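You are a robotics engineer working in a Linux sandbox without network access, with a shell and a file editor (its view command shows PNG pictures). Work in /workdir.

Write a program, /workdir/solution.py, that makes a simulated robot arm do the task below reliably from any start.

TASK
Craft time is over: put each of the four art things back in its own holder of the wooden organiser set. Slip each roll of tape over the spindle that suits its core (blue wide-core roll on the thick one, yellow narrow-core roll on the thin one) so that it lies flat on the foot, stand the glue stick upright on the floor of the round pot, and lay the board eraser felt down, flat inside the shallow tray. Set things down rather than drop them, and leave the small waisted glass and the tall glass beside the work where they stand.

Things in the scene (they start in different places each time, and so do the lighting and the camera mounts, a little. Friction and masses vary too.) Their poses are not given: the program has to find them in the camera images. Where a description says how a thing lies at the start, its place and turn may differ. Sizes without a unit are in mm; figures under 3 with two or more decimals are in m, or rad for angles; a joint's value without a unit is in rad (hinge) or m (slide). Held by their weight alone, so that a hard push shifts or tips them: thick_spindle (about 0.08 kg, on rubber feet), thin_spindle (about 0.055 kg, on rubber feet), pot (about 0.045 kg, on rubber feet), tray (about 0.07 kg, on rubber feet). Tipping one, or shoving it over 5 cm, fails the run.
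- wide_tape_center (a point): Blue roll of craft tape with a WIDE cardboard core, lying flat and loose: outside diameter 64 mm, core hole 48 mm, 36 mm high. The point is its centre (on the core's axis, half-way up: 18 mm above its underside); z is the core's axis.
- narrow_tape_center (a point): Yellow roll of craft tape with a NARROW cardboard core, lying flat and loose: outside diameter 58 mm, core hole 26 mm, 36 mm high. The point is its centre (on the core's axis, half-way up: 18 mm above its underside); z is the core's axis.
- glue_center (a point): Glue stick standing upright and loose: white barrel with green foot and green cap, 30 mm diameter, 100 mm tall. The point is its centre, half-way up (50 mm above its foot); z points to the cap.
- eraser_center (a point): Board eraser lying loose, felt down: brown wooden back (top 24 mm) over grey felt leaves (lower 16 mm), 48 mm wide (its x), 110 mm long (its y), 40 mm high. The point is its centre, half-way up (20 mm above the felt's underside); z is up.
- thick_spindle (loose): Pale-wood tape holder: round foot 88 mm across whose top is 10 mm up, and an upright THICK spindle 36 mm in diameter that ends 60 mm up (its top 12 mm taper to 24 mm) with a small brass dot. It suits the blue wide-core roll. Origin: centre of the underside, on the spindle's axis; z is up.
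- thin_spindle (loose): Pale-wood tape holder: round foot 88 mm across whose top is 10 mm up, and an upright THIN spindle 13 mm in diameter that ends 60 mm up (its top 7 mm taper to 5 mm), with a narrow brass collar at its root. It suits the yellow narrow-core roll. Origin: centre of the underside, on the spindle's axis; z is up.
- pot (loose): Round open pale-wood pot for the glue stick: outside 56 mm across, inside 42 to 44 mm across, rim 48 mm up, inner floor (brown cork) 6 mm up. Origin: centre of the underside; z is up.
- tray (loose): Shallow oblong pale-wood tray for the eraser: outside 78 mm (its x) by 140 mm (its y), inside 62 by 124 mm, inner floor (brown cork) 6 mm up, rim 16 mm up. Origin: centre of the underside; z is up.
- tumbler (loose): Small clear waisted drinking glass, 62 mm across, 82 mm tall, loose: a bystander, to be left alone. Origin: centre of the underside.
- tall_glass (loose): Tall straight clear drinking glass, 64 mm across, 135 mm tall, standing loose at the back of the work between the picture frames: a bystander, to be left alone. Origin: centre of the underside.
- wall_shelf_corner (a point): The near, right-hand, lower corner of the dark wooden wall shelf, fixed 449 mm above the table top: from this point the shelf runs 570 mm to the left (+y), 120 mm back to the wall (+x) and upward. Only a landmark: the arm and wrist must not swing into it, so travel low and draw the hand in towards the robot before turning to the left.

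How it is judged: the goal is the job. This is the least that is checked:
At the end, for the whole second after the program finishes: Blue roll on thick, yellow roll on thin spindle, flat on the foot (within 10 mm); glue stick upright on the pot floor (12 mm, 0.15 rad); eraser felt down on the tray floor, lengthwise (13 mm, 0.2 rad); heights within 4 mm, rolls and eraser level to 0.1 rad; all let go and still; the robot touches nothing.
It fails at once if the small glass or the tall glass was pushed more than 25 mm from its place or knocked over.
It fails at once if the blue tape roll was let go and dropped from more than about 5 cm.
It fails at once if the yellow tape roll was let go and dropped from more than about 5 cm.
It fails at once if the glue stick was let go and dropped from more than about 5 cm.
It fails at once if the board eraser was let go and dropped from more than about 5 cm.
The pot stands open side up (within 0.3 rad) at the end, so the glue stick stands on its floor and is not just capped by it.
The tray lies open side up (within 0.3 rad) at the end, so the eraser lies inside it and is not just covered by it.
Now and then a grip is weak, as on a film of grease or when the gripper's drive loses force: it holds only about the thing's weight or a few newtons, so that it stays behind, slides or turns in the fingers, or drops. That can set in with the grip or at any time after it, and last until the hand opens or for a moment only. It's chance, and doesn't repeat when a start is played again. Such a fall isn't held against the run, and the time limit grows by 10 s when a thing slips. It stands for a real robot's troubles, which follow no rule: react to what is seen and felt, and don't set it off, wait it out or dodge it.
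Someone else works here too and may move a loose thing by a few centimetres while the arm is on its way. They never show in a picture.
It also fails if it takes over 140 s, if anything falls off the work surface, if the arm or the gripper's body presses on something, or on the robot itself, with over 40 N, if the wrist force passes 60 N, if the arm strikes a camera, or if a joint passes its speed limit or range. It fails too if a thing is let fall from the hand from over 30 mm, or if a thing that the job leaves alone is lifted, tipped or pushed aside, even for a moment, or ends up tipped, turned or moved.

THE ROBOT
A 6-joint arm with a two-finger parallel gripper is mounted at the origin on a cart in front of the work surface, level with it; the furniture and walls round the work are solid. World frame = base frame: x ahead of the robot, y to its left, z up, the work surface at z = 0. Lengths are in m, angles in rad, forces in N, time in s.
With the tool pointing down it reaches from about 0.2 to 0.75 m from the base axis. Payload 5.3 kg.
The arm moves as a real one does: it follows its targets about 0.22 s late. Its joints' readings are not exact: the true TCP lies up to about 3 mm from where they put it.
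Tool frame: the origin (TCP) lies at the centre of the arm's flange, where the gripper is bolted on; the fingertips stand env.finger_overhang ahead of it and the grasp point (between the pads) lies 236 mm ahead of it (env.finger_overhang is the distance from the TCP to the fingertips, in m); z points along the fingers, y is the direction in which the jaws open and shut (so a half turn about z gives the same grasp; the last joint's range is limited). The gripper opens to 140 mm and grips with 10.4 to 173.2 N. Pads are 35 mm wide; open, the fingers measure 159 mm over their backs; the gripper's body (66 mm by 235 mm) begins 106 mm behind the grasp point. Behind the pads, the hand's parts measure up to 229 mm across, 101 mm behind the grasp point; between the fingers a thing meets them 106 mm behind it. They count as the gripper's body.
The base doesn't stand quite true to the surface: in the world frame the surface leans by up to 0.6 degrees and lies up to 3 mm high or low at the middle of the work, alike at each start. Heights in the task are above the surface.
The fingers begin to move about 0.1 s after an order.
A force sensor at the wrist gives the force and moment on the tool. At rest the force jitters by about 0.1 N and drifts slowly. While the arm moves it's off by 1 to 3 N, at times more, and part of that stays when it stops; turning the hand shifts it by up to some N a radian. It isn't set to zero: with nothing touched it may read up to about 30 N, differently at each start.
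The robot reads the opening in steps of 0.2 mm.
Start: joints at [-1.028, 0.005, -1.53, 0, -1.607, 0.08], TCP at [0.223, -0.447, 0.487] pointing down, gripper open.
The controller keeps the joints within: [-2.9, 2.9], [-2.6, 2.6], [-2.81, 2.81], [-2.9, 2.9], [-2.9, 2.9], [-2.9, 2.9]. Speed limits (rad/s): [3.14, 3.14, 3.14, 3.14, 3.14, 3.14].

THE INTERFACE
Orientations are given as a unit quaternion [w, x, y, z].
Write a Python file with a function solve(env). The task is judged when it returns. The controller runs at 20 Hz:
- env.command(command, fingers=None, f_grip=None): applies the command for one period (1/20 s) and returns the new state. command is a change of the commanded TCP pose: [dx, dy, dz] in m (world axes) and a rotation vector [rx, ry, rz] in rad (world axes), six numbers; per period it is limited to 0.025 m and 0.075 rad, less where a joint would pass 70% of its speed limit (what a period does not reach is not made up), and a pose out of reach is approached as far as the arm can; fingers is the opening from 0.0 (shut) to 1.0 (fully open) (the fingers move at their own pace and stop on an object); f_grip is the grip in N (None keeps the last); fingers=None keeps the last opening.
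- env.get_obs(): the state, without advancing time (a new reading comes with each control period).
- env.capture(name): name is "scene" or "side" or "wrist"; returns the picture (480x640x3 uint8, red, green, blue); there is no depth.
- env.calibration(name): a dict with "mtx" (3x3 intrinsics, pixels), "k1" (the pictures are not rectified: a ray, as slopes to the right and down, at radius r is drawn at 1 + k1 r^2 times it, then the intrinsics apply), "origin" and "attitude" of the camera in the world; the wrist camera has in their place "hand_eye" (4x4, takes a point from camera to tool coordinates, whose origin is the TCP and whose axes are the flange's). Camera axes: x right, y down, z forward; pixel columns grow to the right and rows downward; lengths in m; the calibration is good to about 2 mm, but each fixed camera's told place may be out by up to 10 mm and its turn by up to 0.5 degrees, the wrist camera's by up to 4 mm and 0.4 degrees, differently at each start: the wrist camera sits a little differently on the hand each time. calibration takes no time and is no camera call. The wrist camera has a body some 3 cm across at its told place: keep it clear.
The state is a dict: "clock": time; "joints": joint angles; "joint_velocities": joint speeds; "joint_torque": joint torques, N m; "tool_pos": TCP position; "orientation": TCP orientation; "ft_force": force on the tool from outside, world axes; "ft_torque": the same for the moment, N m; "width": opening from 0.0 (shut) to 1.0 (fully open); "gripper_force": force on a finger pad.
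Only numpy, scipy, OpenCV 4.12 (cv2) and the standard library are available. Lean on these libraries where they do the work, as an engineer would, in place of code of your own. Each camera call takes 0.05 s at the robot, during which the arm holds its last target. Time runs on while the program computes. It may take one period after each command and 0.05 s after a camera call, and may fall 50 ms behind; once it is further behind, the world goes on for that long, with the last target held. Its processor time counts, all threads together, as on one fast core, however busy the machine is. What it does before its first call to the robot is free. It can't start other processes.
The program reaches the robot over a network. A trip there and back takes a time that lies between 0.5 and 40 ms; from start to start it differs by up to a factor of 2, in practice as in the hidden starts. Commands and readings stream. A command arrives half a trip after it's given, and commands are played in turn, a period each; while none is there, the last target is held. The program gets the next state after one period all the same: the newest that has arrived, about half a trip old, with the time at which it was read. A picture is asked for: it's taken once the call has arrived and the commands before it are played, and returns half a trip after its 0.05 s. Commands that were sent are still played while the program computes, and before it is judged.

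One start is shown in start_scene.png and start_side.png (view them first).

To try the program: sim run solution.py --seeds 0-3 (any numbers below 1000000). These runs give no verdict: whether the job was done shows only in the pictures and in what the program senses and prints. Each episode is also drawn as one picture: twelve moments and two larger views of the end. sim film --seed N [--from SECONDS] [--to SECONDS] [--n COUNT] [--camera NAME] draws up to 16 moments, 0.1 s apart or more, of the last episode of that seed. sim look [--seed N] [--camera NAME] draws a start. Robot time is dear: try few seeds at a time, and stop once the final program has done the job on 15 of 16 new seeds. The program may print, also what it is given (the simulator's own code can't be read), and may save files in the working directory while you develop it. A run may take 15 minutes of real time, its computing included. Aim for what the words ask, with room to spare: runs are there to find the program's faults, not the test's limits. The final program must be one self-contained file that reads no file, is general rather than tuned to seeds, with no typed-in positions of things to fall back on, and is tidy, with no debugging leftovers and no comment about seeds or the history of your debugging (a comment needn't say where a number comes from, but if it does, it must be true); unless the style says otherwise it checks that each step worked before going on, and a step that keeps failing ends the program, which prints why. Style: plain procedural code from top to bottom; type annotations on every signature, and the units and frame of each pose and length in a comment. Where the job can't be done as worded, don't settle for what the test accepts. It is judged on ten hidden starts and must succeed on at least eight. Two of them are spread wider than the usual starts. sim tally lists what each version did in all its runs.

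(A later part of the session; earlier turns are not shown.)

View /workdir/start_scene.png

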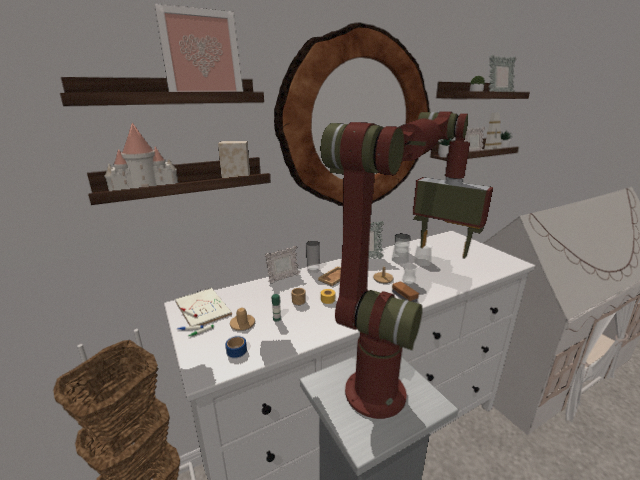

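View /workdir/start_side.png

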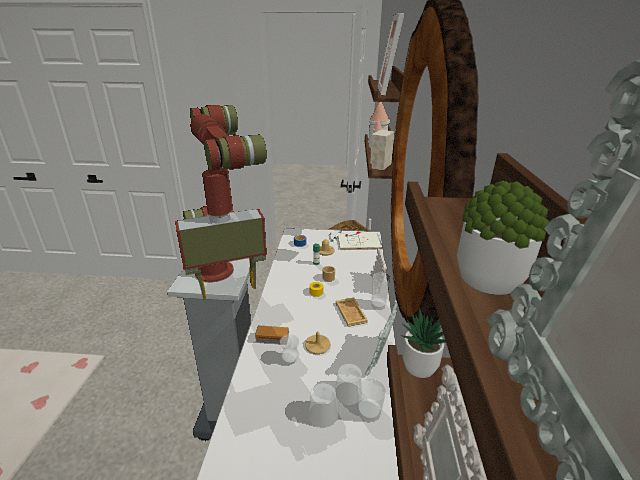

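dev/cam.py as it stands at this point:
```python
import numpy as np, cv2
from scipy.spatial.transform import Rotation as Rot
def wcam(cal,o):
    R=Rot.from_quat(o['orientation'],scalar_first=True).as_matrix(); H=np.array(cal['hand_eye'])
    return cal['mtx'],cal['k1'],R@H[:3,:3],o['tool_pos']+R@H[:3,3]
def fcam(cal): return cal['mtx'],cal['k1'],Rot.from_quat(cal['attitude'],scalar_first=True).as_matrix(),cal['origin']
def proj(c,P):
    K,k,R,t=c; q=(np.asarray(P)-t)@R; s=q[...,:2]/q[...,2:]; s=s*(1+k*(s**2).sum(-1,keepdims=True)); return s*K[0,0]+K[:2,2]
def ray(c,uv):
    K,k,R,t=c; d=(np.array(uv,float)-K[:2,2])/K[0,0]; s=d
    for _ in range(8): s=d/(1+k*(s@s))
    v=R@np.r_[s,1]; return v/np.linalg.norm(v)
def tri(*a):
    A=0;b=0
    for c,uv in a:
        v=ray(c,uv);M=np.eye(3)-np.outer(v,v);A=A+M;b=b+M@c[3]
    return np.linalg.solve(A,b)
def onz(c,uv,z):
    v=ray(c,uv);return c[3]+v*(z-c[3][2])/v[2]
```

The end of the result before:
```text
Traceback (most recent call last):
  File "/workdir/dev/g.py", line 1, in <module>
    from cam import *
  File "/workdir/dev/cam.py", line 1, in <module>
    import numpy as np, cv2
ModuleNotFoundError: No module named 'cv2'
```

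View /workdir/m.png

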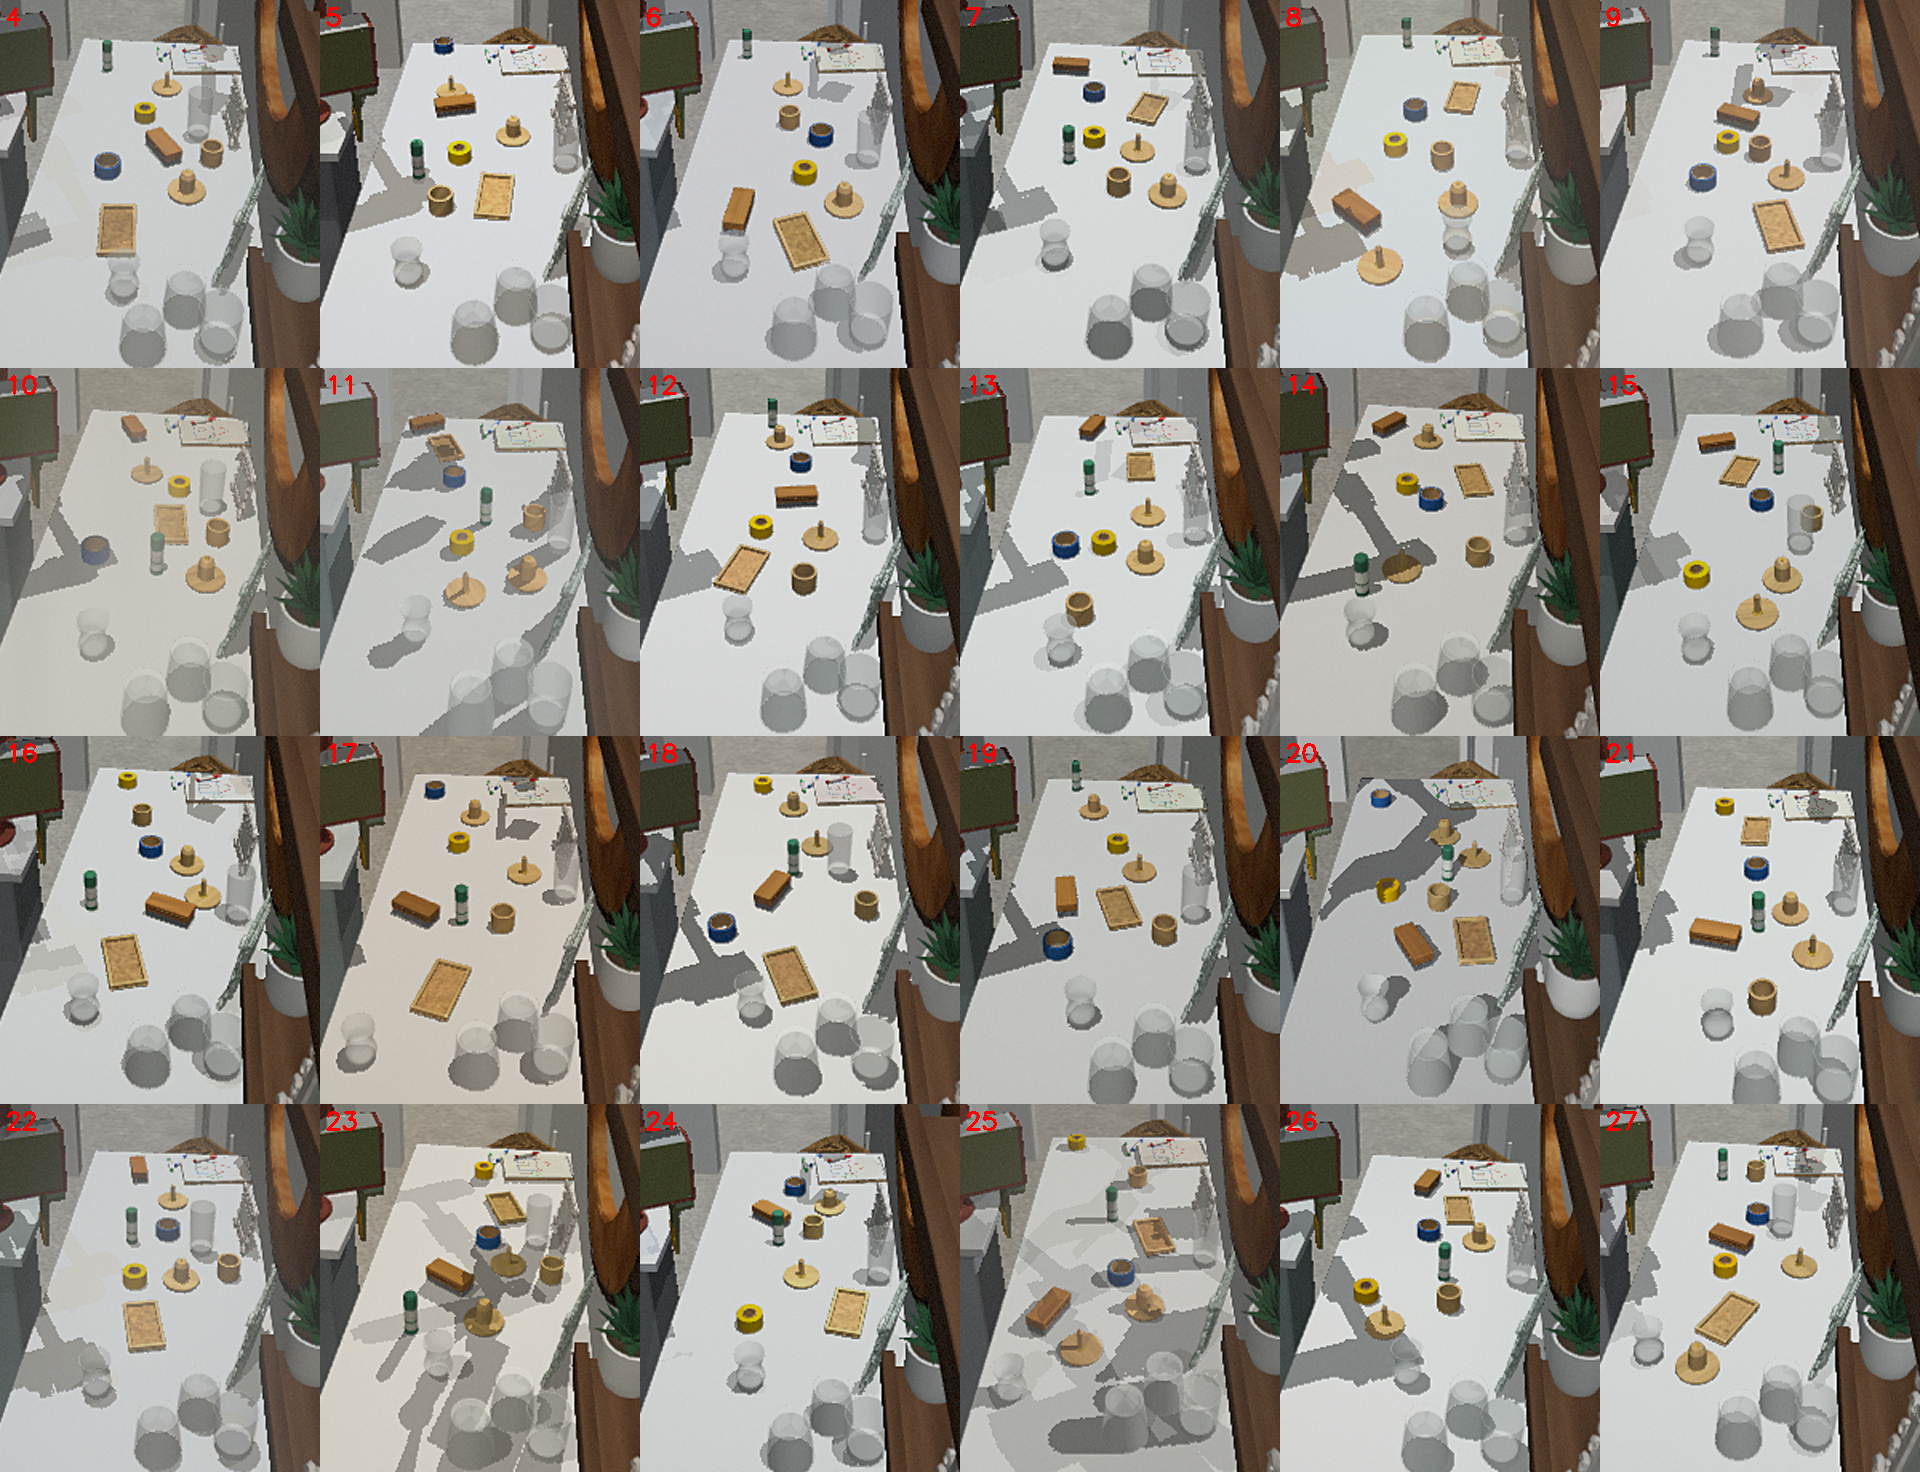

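```bash
cd /workdir; python3 dev/g.py
```

View /workdir/m.png

```text
shelf [0.644 0.02  0.451]
r shelf low [ 0.669 -0.851  0.467]
r shelf up [ 0.664 -0.812  0.753]
table back [ 0.763 -0.313  0.   ] [0.752 0.462 0.   ]
green frame bottom [ 0.73  -0.342  0.   ] [ 0.656 -0.538 -0.   ] [ 0.67  -0.558  0.   ]
grey frame bottom [0.698 0.051 0.   ] [ 0.715 -0.103  0.   ]
grey top [ 0.701 -0.087  0.15 ]
grey tops [ 0.71  -0.104  0.128] [0.72  0.028 0.128]
green top [ 0.7   -0.577  0.167] [ 0.67  -0.552  0.18 ] [ 0.72  -0.481  0.262]
mirror 0.7 [ 0.7   -0.395  0.276] [ 0.7   -0.066  0.653] [ 0.7   -0.395  0.985] [ 0.7   -0.758  0.431] [ 0.7   -0.351  0.515]
mirror 0.72 [ 0.72  -0.409  0.269] [ 0.72  -0.075  0.652] [ 0.72  -0.409  0.988] [ 0.72  -0.67   0.358] [ 0.72  -0.205  0.455]
mirror 0.74 [ 0.74  -0.422  0.261] [ 0.74  -0.083  0.65 ] [ 0.74  -0.423  0.992] [ 0.74  -0.582  0.286] [ 0.74  -0.059  0.394]
glasses [ 0.603 -0.605  0.   ] [ 0.663 -0.672  0.   ] [ 0.534 -0.685  0.   ]
glass tops [ 0.599 -0.598  0.097] [ 0.654 -0.65   0.11 ]
tall top [ 0.631 -0.112  0.134] tumbler [ 0.388 -0.585  0.082]
pens [0.501 0.322 0.01 ] [0.486 0.408 0.01 ] [0.542 0.438 0.01 ] pad [0.547 0.248 0.01 ] [0.753 0.277 0.01 ]
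tray [ 0.665 -0.242  0.016]
[[218.557 260.482]
 [496.837 260.177]
 [223.143 322.973]
 [488.695 322.245]
 [359.692 303.021]
 [403.952 374.597]]
```

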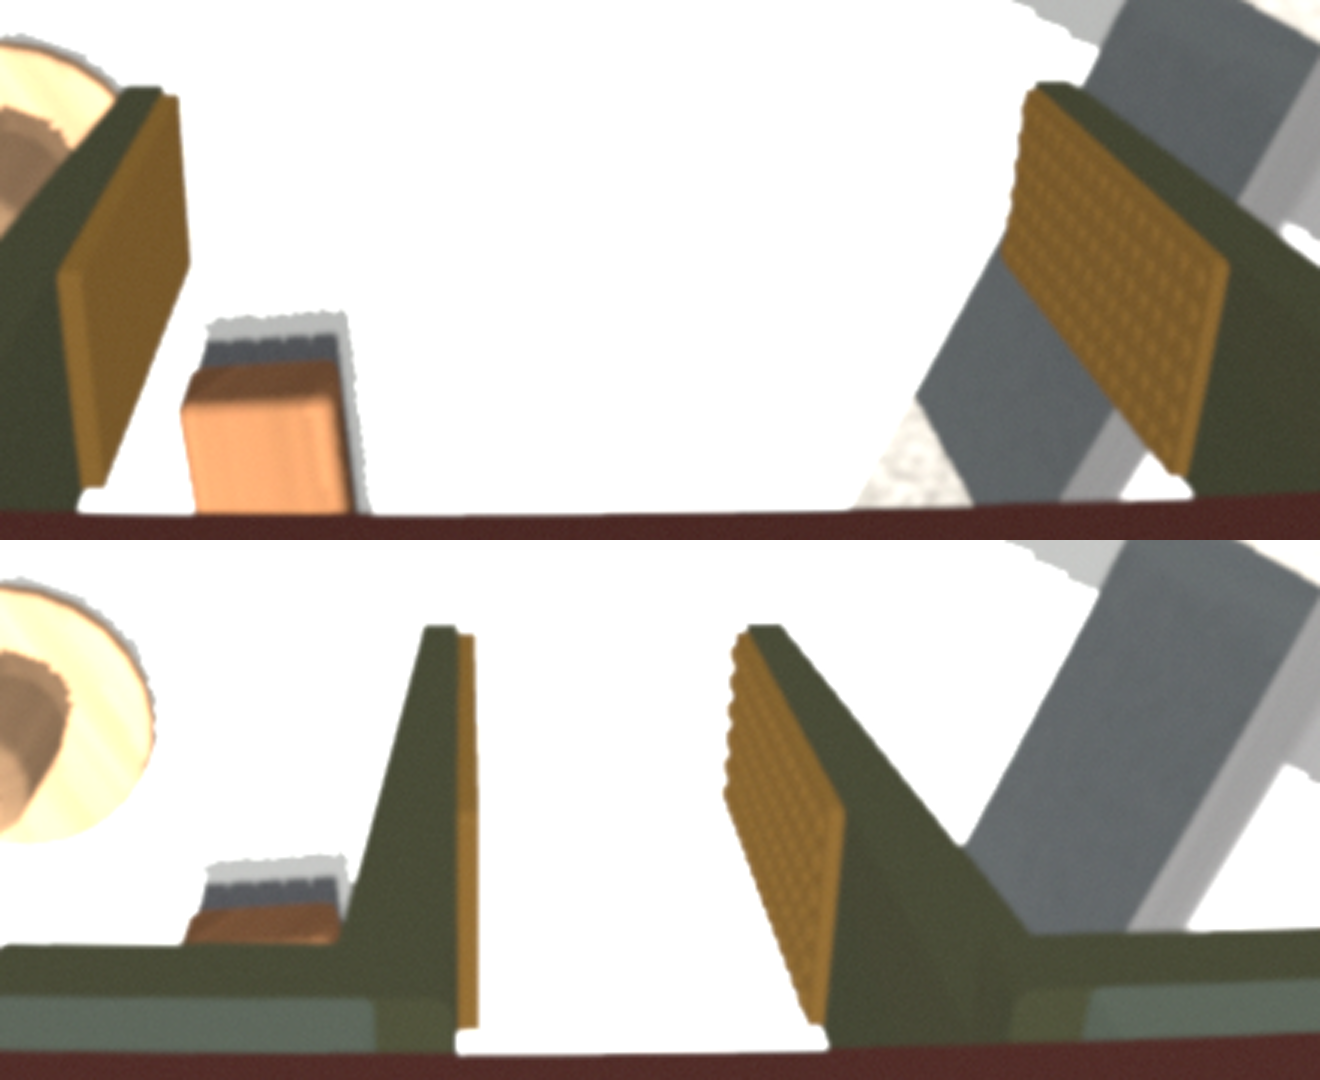

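```bash
cd /workdir; cat > dev/p2.py <<'E'
import numpy as np, cv2, pickle
from scipy.spatial.transform import Rotation as Rot
np.set_printoptions(precision=4,suppress=True)
def down(yaw): return Rot.from_euler('z',yaw)*Rot.from_euler('x',np.pi)
def solve(env):
    o=env.get_obs(); 
    data={'cal':{n:env.calibration(n) for n in ("scene","side","wrist")},'shots':[],'log':[]}
    data['scene']=env.capture('scene'); data['side']=env.capture('side')
    p=o['tool_pos'].copy(); R=Rot.from_quat(o['orientation'],scalar_first=True)
    def go(pt,Rt,v=0.42):
        nonlocal p,R
        rv=(Rt*R.inv()).as_rotvec(); d=np.array(pt)-p
        n=int(max(np.linalg.norm(d)/v*1.5,np.linalg.norm(rv)/1.3*1.5,0.3)*20)
        s=np.linspace(0,1,n+1); s=3*s**2-2*s**3
        for k in np.diff(s): data['log'].append(env.command(np.r_[d*k,rv*k]))
        for k in range(8): data['log'].append(env.command(np.zeros(6)))
        p=np.array(pt,float);R=Rt
        im=env.capture('wrist'); o=env.get_obs()
        data['shots'].append((o,im))
    T=Rot.from_euler('y',-0.38)
    for y in (-0.48,-0.32,-0.16,0.0,0.16,0.32):
        go([0.37,y,0.50],T*down(0))
    for y in (0.28,0.0,-0.28,-0.5):
        go([0.36,y,0.48],down(0))
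    import glob
    pickle.dump(data,open('/workdir/dev/s_%d.pkl'%int(abs(data['cal']['side']['origin'][0])*1e6),'wb'))
    print(int(abs(data['cal']['side']['origin'][0])*1e6))
E
for s in 10 11 20 23 25 16; do n=$(sim run dev/p2.py --seeds $s | tee /dev/stderr | grep -E '^ +[0-9]+$' | tr -d ' '); mv dev/s_$n.pkl dev/sv_$s.pkl; done; ls dev
python3 -c "
import cv2,numpy as np,pickle
rows=[]
for s in (10,11,20,23,25,16):
    d=pickle.load(open(f'dev/sv_{s}.pkl','rb'))
    rows.append(np.hstack([d['shots'][i][1][:410,:,::-1] for i in (0,2,4)]))
cv2.imwrite('m.png',np.vstack(rows[:3]));cv2.imwrite('m2.png',np.vstack(rows[3:]))"
```

View /workdir/m.png

View /workdir/m2.png

```text
cam.py
d_56027.pkl
g.py
p0.py
p1.py
p2.py
sv_10.pkl
sv_11.pkl
sv_16.pkl
sv_20.pkl
sv_23.pkl
sv_25.pkl
seed 16: ran (13.21 s)
  peaks (forces smoothed over 0.04 s; joint_speed as a share of its limit): {'wrist_N': 3.49, 'joint_speed': 0.38}; upsets: ['wide_tape was moved 20 mm at 4.4 s']
  printed:
    593766
seed 16 drawn, picture: /workdir/pics/film_9_16.png
1 run
```

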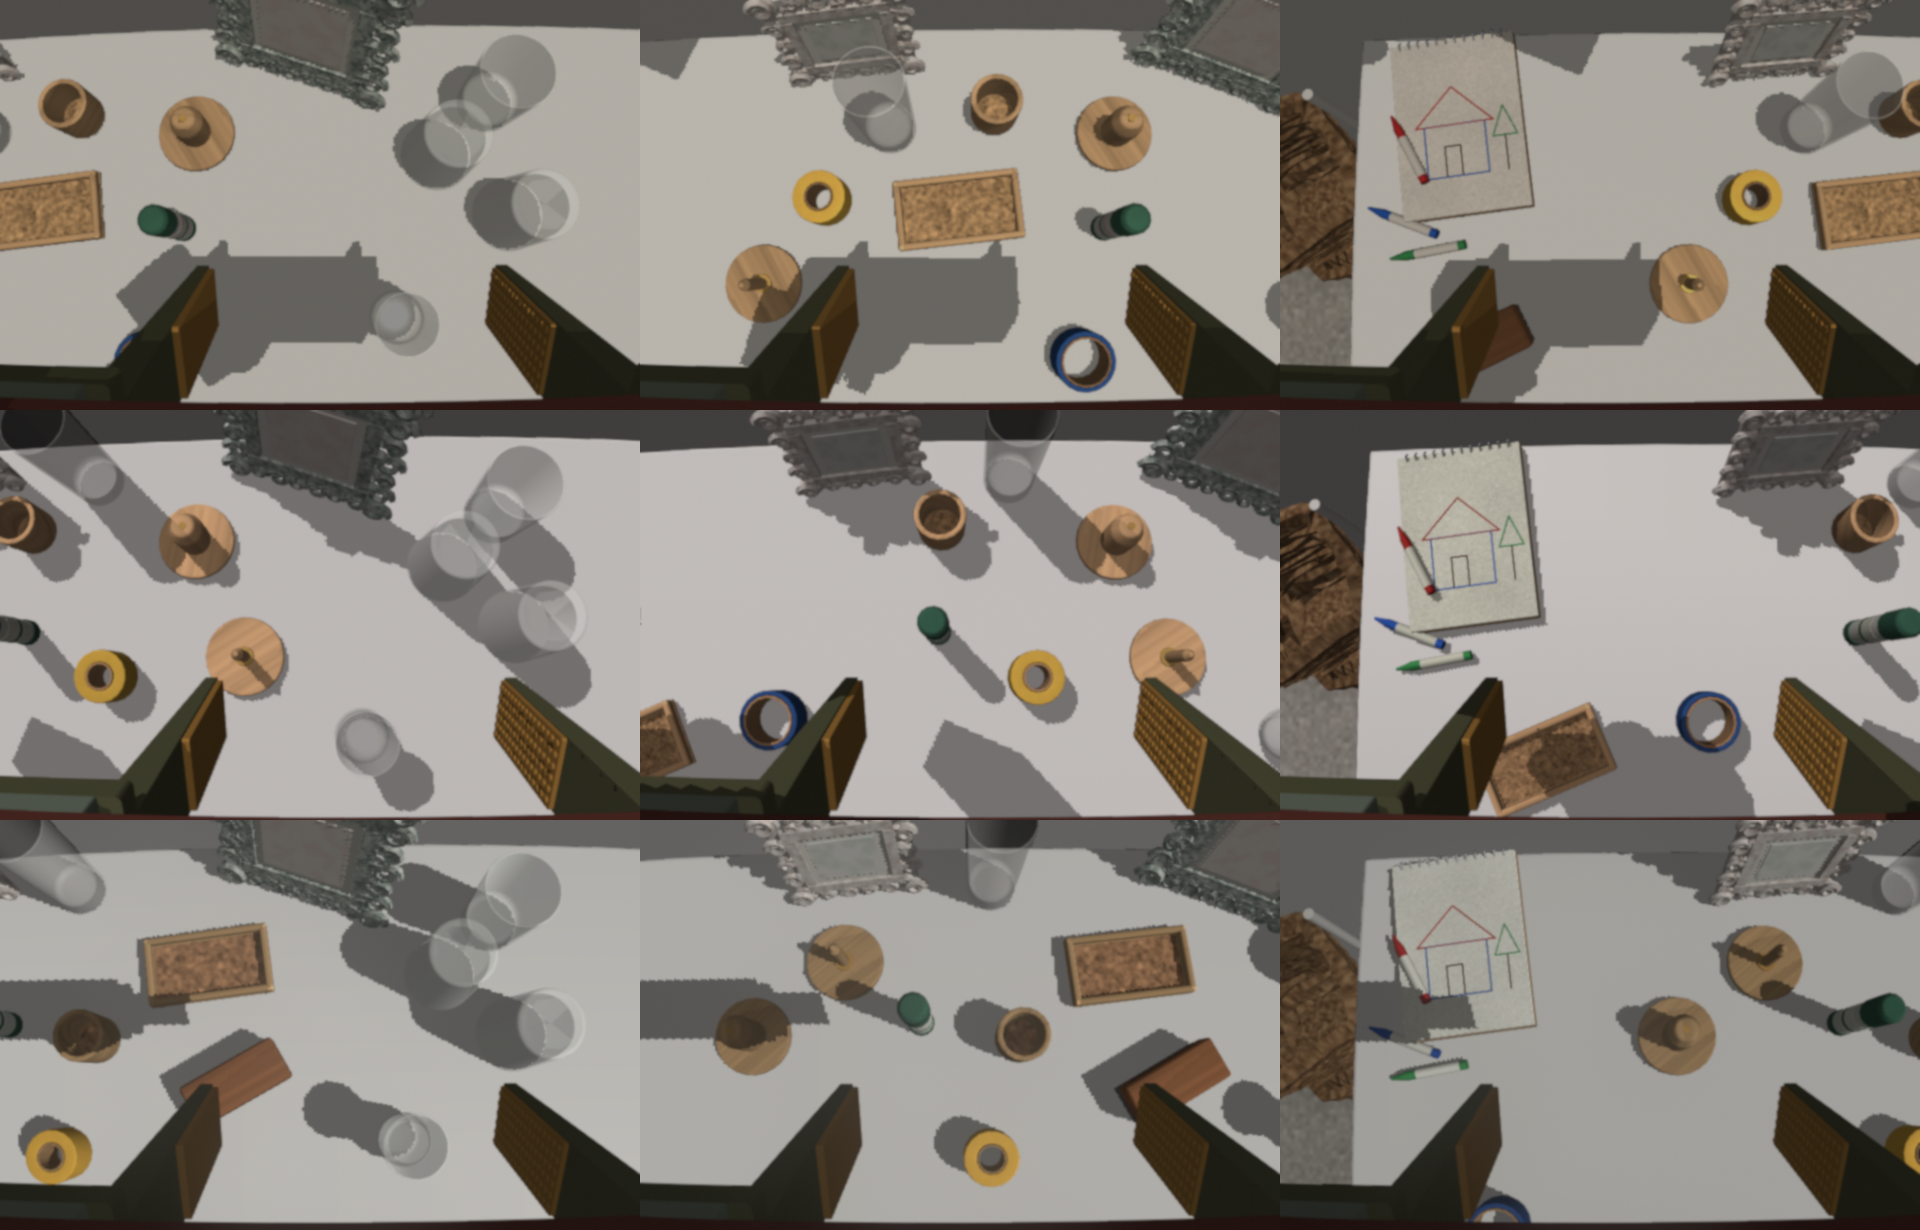

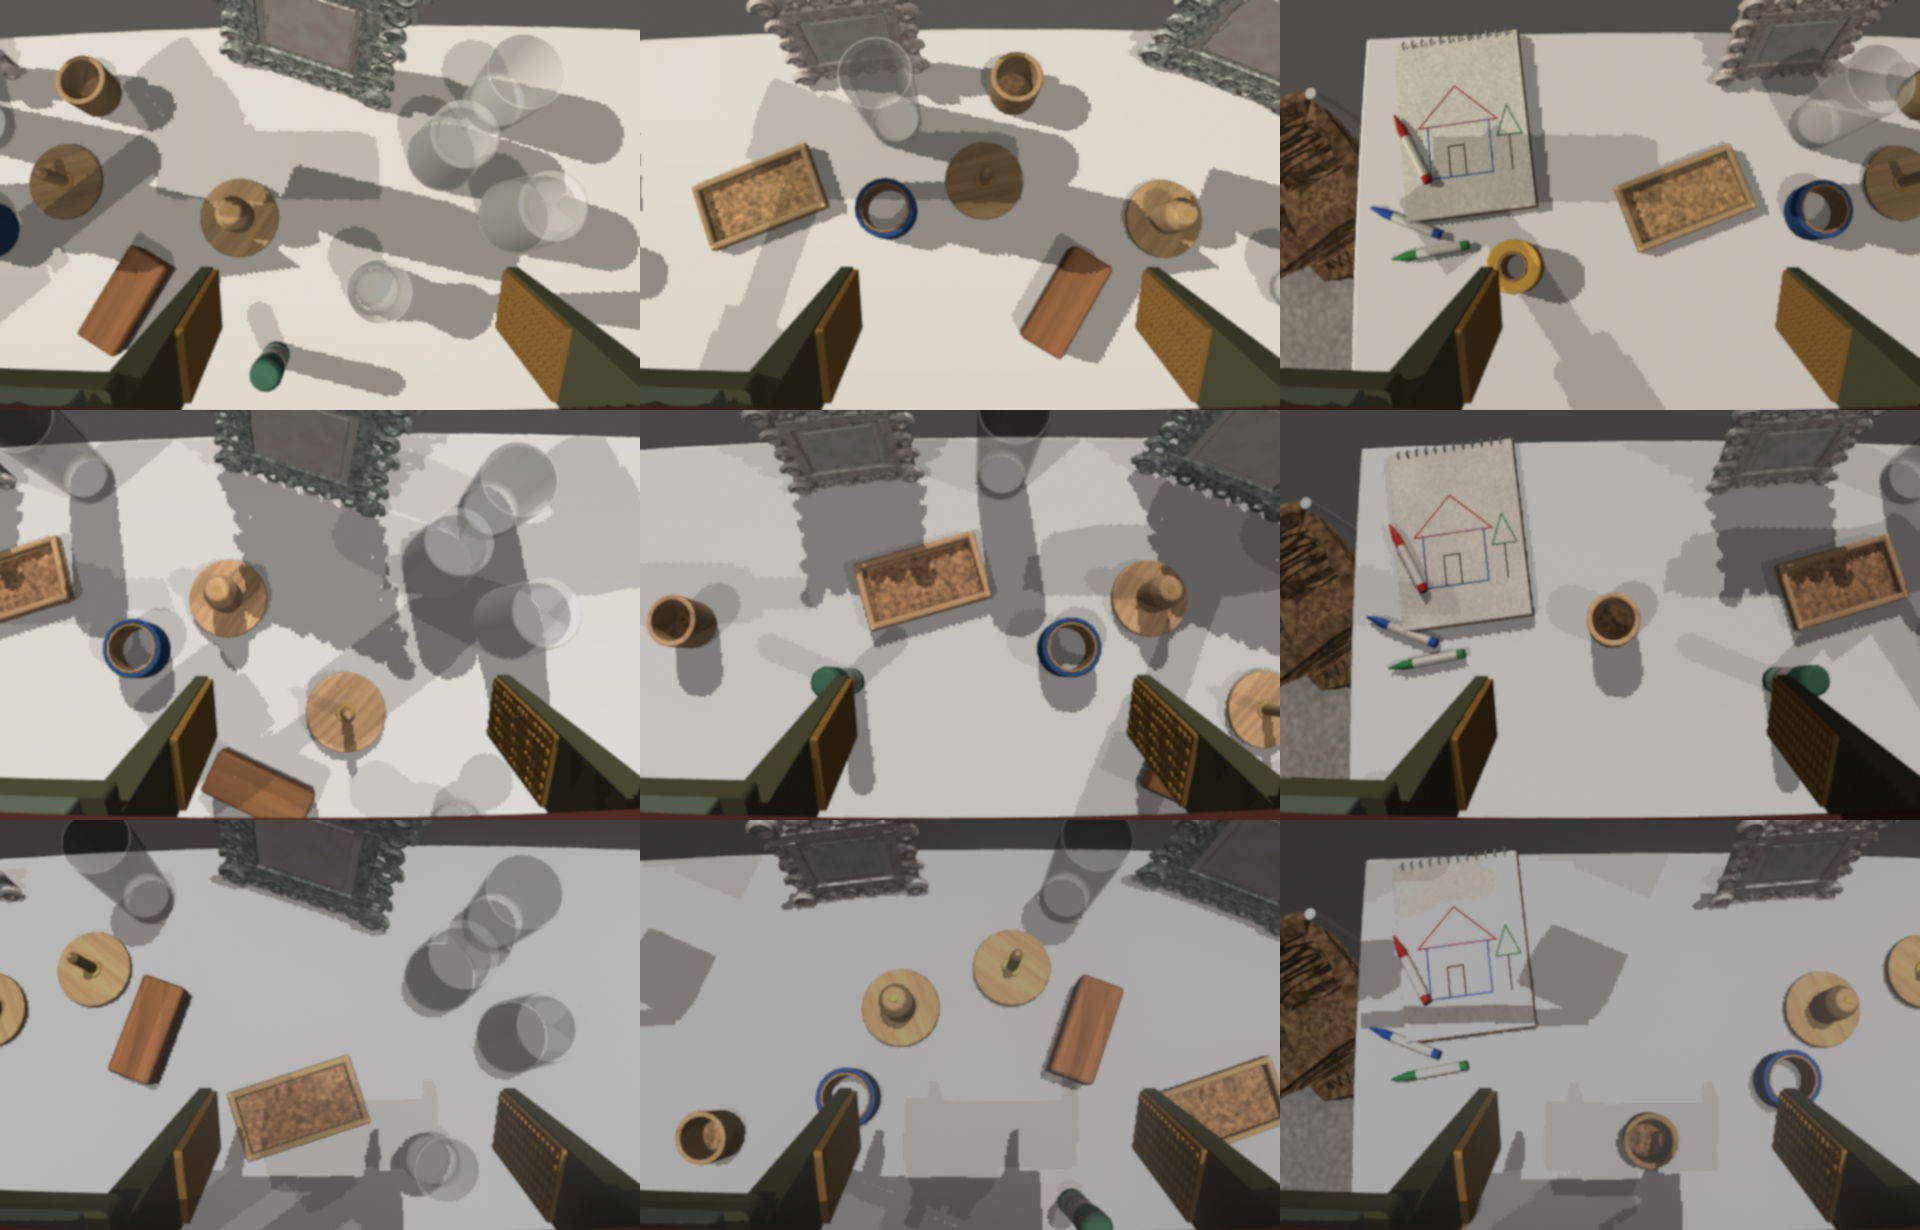

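```bash
cd /workdir; cat > dev/g2.py <<'E'
from cam import *
import pickle
np.set_printoptions(precision=2,suppress=True,linewidth=150)
rows=[];crops=[]
for s in (10,11,20,23,25,16):
    d=pickle.load(open(f'dev/sv_{s}.pkl','rb'))
    r=[]
    for i in (2,8):
        im=d['shots'][i][1].astype(np.float32)
        g=im.sum(2); sel=(g>np.percentile(g[:400],60))&(g<np.percentile(g[:400],95))
        w=np.median(im[sel],0); im=cv2.GaussianBlur(im,(0,0),0.8)/w
        hsv=cv2.cvtColor(im,cv2.COLOR_RGB2HSV)
        c=(im.max(2)-im.min(2))/(im.max(2)+0.05)
        print(s,w)
        h=hsv[...,0]; h=np.where(h>330,h-360,h)
        if i==2: r.append(cv2.applyColorMap(np.clip(c*255,0,255).astype('uint8'),cv2.COLORMAP_TURBO)[:410])
        v=cv2.applyColorMap(np.clip(h/60*255,0,255).astype('uint8'),cv2.COLORMAP_TURBO); v[(h>90)&(h<185)]=(255,255,255); v[(h>=185)&(h<270)]=(255,0,255);v[c<0.18]=0
        r.append(v[:410])
    rows.append(np.hstack(r))
    mx=np.max([x[1] for x in d['shots']],0)
    crops.append(np.hstack([cv2.resize(a[250:340,u:u+90,::-1],None,fx=3.5,fy=3.5,interpolation=cv2.INTER_CUBIC) for a in (mx,d['shots'][3][1]) for u in (160,470)]))
cv2.imwrite('m.png',cv2.resize(np.vstack(rows),None,fx=.75,fy=.75,interpolation=cv2.INTER_AREA)); cv2.imwrite('m2.png',np.vstack(crops))
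E
python3 dev/g2.py
```

View /workdir/m.png

View /workdir/m2.png

```text
10 [185. 180. 172.]
10 [197. 193. 184.]
11 [192. 187. 185.]
11 [nan nan nan]
20 [174. 172. 168.]
20 [176. 174. 170.]
23 [222. 216. 203.]
23 [209. 201. 189.]
25 [196. 193. 188.]
25 [201. 198. 192.]
16 [171. 170. 170.]
16 [197. 196. 196.]
numpy/_core/fromnumeric.py:3860: RuntimeWarning: Mean of empty slice.
  return _methods._mean(a, axis=axis, dtype=dtype,
numpy/_core/_methods.py:136: RuntimeWarning: invalid value encountered in divide
  ret = um.true_divide(
/workdir/dev/g2.py:17: RuntimeWarning: invalid value encountered in cast
  v=cv2.applyColorMap(np.clip(h/60*255,0,255).astype('uint8'),cv2.COLORMAP_TURBO); v[(h>90)&(h<185)]=(255,255,255); v[(h>=185)&(h<270)]=(255,0,255);v[c<0.18]=0
```

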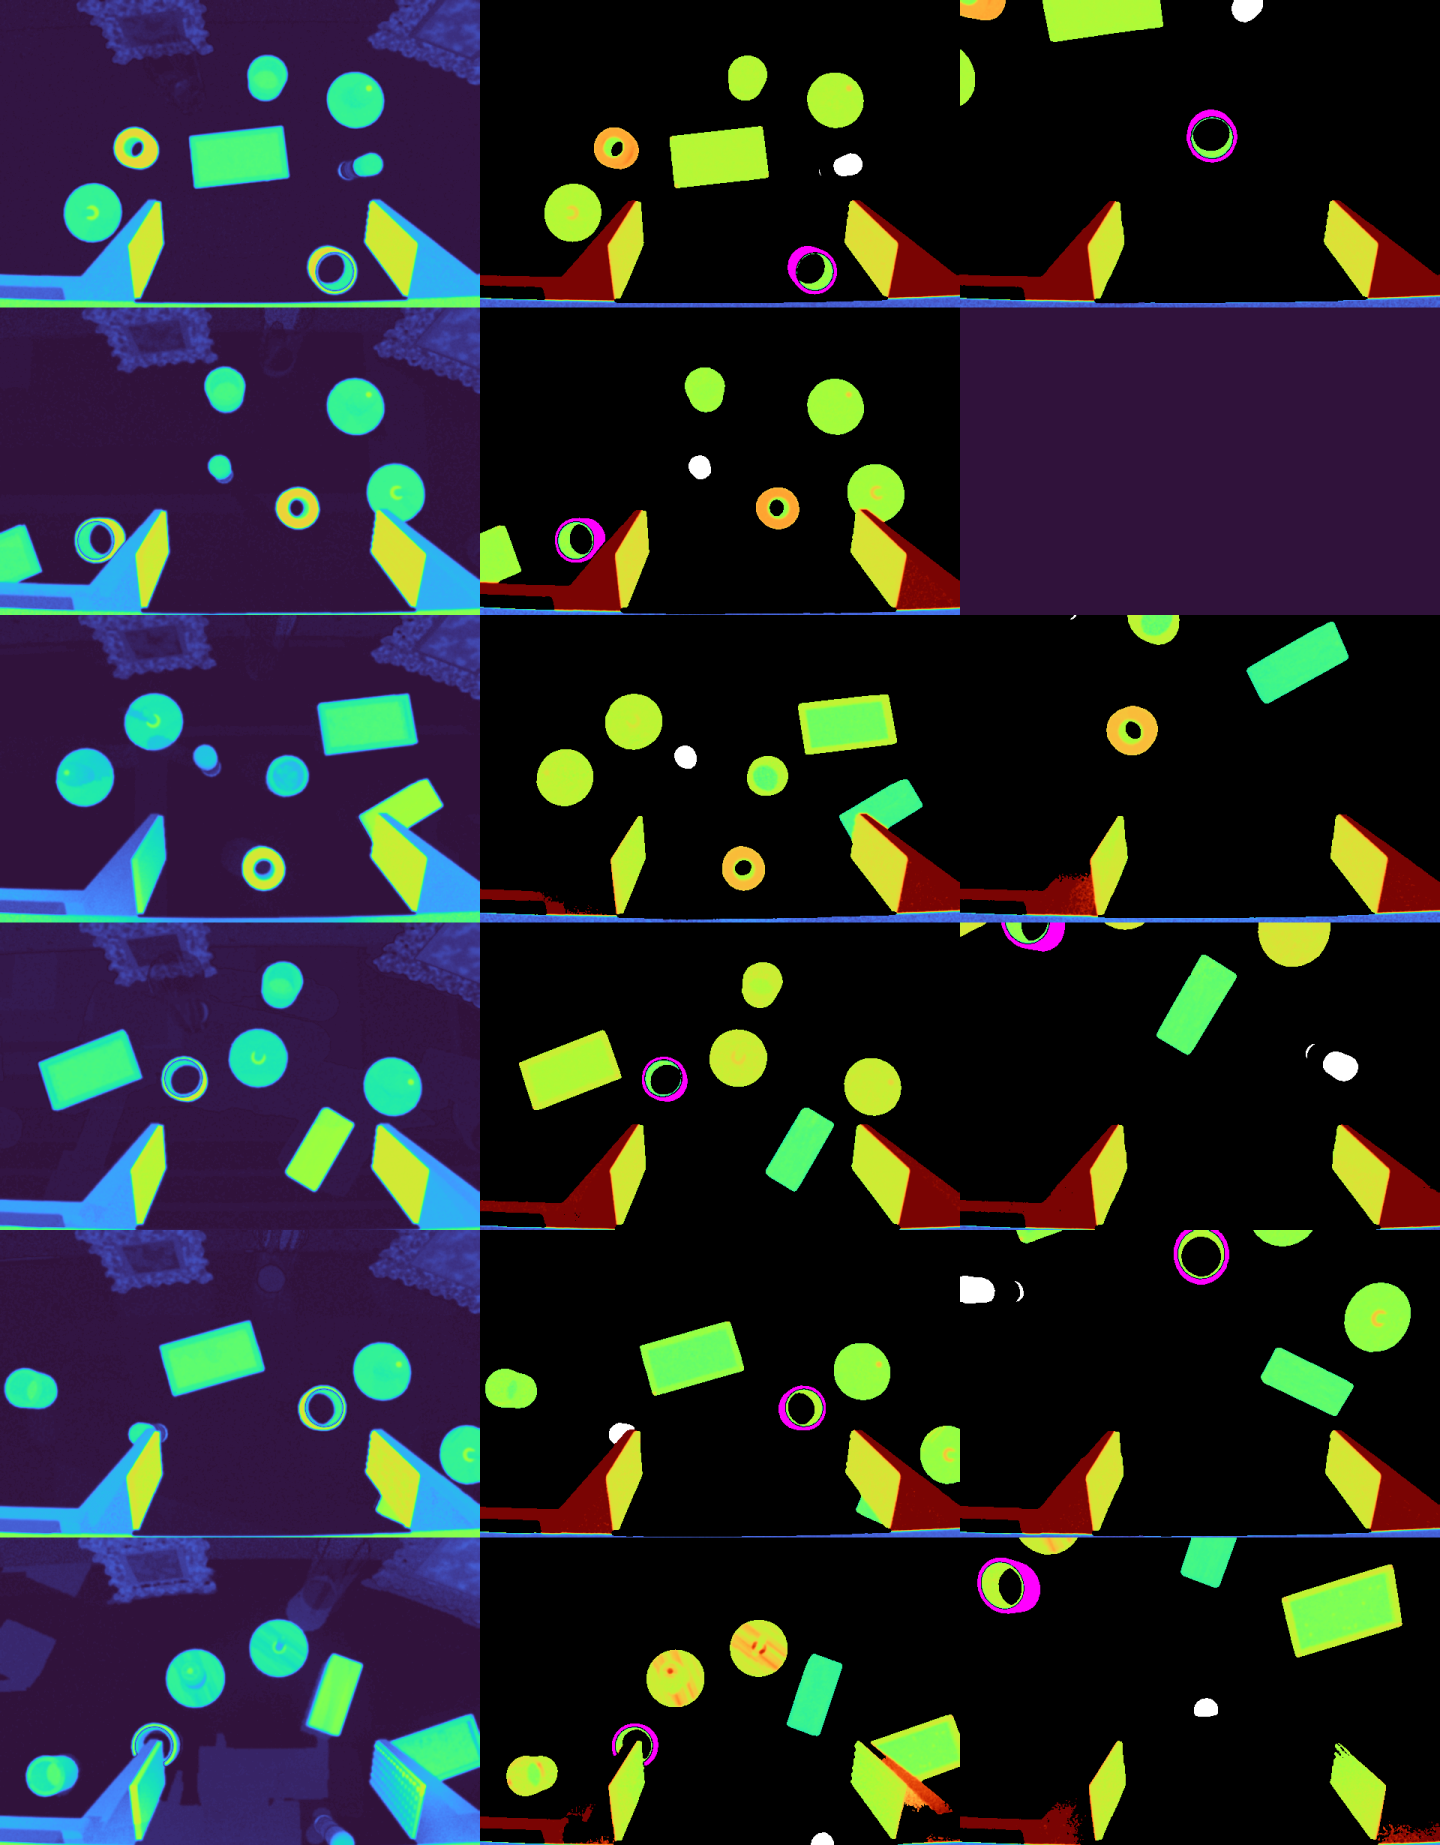

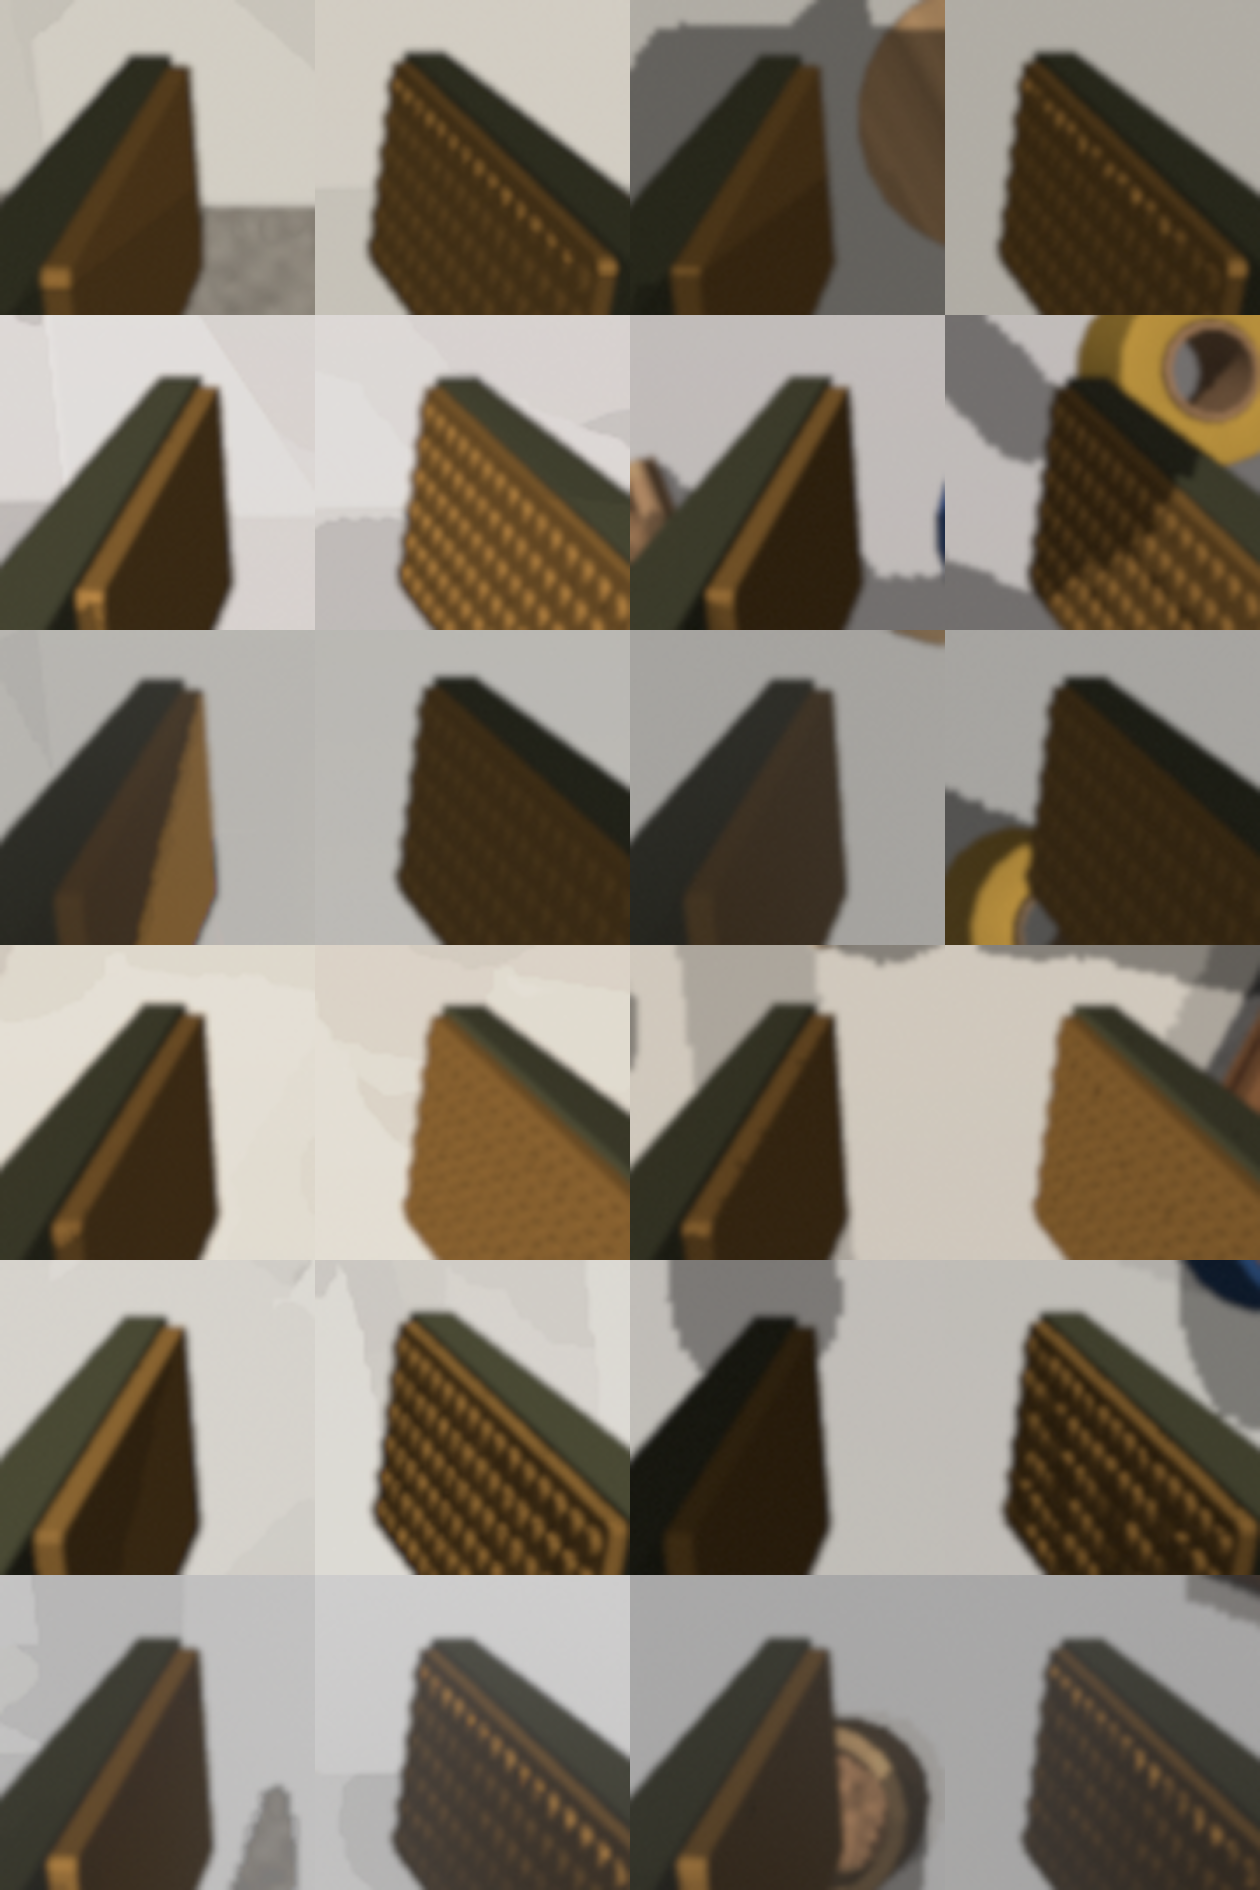

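```bash
cd /workdir; cat > dev/g3.py <<'E'
from cam import *
import pickle,time
from scipy.optimize import least_squares
np.set_printoptions(precision=4,suppress=True,linewidth=150)
d=pickle.load(open('dev/d_56027.pkl','rb')); L=d['log'][::5]+pickle.load(open('dev/sv_10.pkl','rb'))['log'][::5]
Q=np.array([l['joints'] for l in L]);P=np.array([l['tool_pos'] for l in L]);Z=Rot.from_quat([l['orientation'] for l in L],scalar_first=True).apply([0,0,1])
def f(p):
    d1,a2,d4,d6,off,a3,a1=p; e=Q[:,1]-Q[:,2]
    r=a1+a2*np.sin(Q[:,1])+d4*np.sin(e)-a3*np.cos(e); z=d1+a2*np.cos(Q[:,1])+d4*np.cos(e)+a3*np.sin(e)
    W=np.c_[r*np.cos(Q[:,0])-off*np.sin(Q[:,0]),r*np.sin(Q[:,0])+off*np.cos(Q[:,0]),z]
    return (W+d6*Z-P).ravel()
r=least_squares(f,[.2,.4,.5,.15,-.04,0,0]);print(r.x,np.abs(r.fun).max())
CELL=.00125
X,Y=np.meshgrid(np.arange(.22,.78,CELL),np.arange(-.78,.46,CELL),indexing='ij')
def ring(r,w):
    n=int(r/CELL)+5; a,b=np.meshgrid(np.arange(-n,n+1),np.arange(-n,n+1),indexing='ij')
    k=np.exp(-.5*((np.hypot(a,b)*CELL-r)/w)**2); k/=k.sum(); p=np.arctan2(a,b)
    return k.astype('f4'),(k*np.cos(2*p)).astype('f4'),(k*np.sin(2*p)).astype('f4')
out=[]
for s in (10,11,20,23,25,16):
    d=pickle.load(open(f'dev/sv_{s}.pkl','rb'))
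    mx=np.max([x[1] for x in d['shots']],0); hand=cv2.dilate((mx.min(2)<100).astype('u1'),np.ones((7,7)))>0; hand[:240]=0
    row=[]
    for z,rad in ((.135,.031),(.082,.030)):
        A=B=N=0
        for o,im in d['shots']:
            c=wcam(d['cal']['wrist'],o); uv=proj(c,np.dstack([X,Y,X*0+z])).astype('f4')
            f_=cv2.GaussianBlur(im.astype('f4'),(0,0),.8); col=(f_.max(2)-f_.min(2))/(f_.max(2)+10)>.22
            ok=~(hand|(cv2.dilate(col.astype('u1'),np.ones((7,7)))>0))
            q=(np.dstack([X,Y,X*0+z])-c[3])@c[2]; inside=np.hypot(q[...,0],q[...,1])<q[...,2]*1.1
            g=cv2.remap(f_[...,1],uv,None,cv2.INTER_LINEAR,borderMode=cv2.BORDER_REPLICATE); v=cv2.remap(ok.astype('f4'),uv,None,cv2.INTER_NEAREST)*inside
            gx=cv2.Sobel(g,cv2.CV_32F,1,0)/8;gy=cv2.Sobel(g,cv2.CV_32F,0,1)/8; m=gx*gx+gy*gy+1.0
            A=A+v*(gx*gx-gy*gy)/m;B=B+v*2*gx*gy/m;N=N+v
        k,kc,ks=ring(rad,.0012)
        S=(cv2.filter2D(A,-1,kc)+cv2.filter2D(B,-1,ks))/(cv2.filter2D(N,-1,k)+.7)
        S2=S.copy();pk=[]
        for _ in range(4):
            i=np.unravel_index(S2.argmax(),S.shape);pk.append((round(X[i],3),round(Y[i],3),round(float(S2[i]),2)));S2[np.hypot(X-X[i],Y-Y[i])<.04]=0
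        print(s,z,[tuple(map(float,p)) for p in pk])
        row.append(cv2.applyColorMap(np.clip(S[::-1,::-1]*400,0,255).astype('u1'),cv2.COLORMAP_TURBO))
    out.append(np.hstack(row))
cv2.imwrite('m.png',cv2.resize(np.vstack(out),None,fx=.6,fy=.6,interpolation=cv2.INTER_AREA))
E
python3 dev/g3.py
```

```text
[ 0.2527  0.3963  0.4734  0.182  -0.0395  0.0003  0.023 ] 0.017853475886985715
10 0.135 [(0.634, -0.064, 0.43), (0.516, -0.614, 0.39), (0.646, -0.638, 0.33), (0.526, -0.653, 0.29)]
10 0.082 [(0.421, -0.541, 0.59), (0.533, -0.674, 0.55), (0.6, -0.593, 0.44), (0.641, -0.609, 0.29)]
11 0.135 [(0.709, -0.199, 0.59), (0.525, -0.656, 0.44), (0.646, -0.644, 0.33), (0.569, -0.649, 0.31)]
11 0.082 [(0.411, -0.505, 0.6), (0.531, -0.681, 0.5), (0.599, -0.6, 0.44), (0.47, -0.69, 0.43)]
20 0.135 [(0.713, -0.18, 0.57), (0.528, -0.656, 0.39), (0.646, -0.643, 0.37), (0.516, -0.618, 0.32)]
20 0.082 [(0.419, -0.549, 0.63), (0.534, -0.68, 0.53), (0.601, -0.598, 0.46), (0.674, -0.675, 0.34)]
23 0.135 [(0.641, -0.07, 0.55), (0.525, -0.658, 0.47), (0.59, -0.695, 0.33), (0.586, -0.584, 0.28)]
23 0.082 [(0.453, -0.518, 0.58), (0.6, -0.6, 0.45), (0.529, -0.686, 0.45), (0.498, -0.741, 0.35)]
25 0.135 [(0.713, -0.19, 0.59), (0.526, -0.653, 0.39), (0.649, -0.638, 0.36), (0.589, -0.58, 0.28)]
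25 0.082 [(0.534, -0.675, 0.52), (0.601, -0.594, 0.46), (0.315, -0.603, 0.38), (0.679, -0.668, 0.36)]
16 0.135 [(0.694, -0.264, 0.54), (0.513, -0.62, 0.5), (0.406, -0.558, 0.34), (0.646, -0.644, 0.32)]
16 0.082 [(0.398, -0.579, 0.59), (0.531, -0.68, 0.55), (0.599, -0.598, 0.47), (0.516, -0.643, 0.36)]
```

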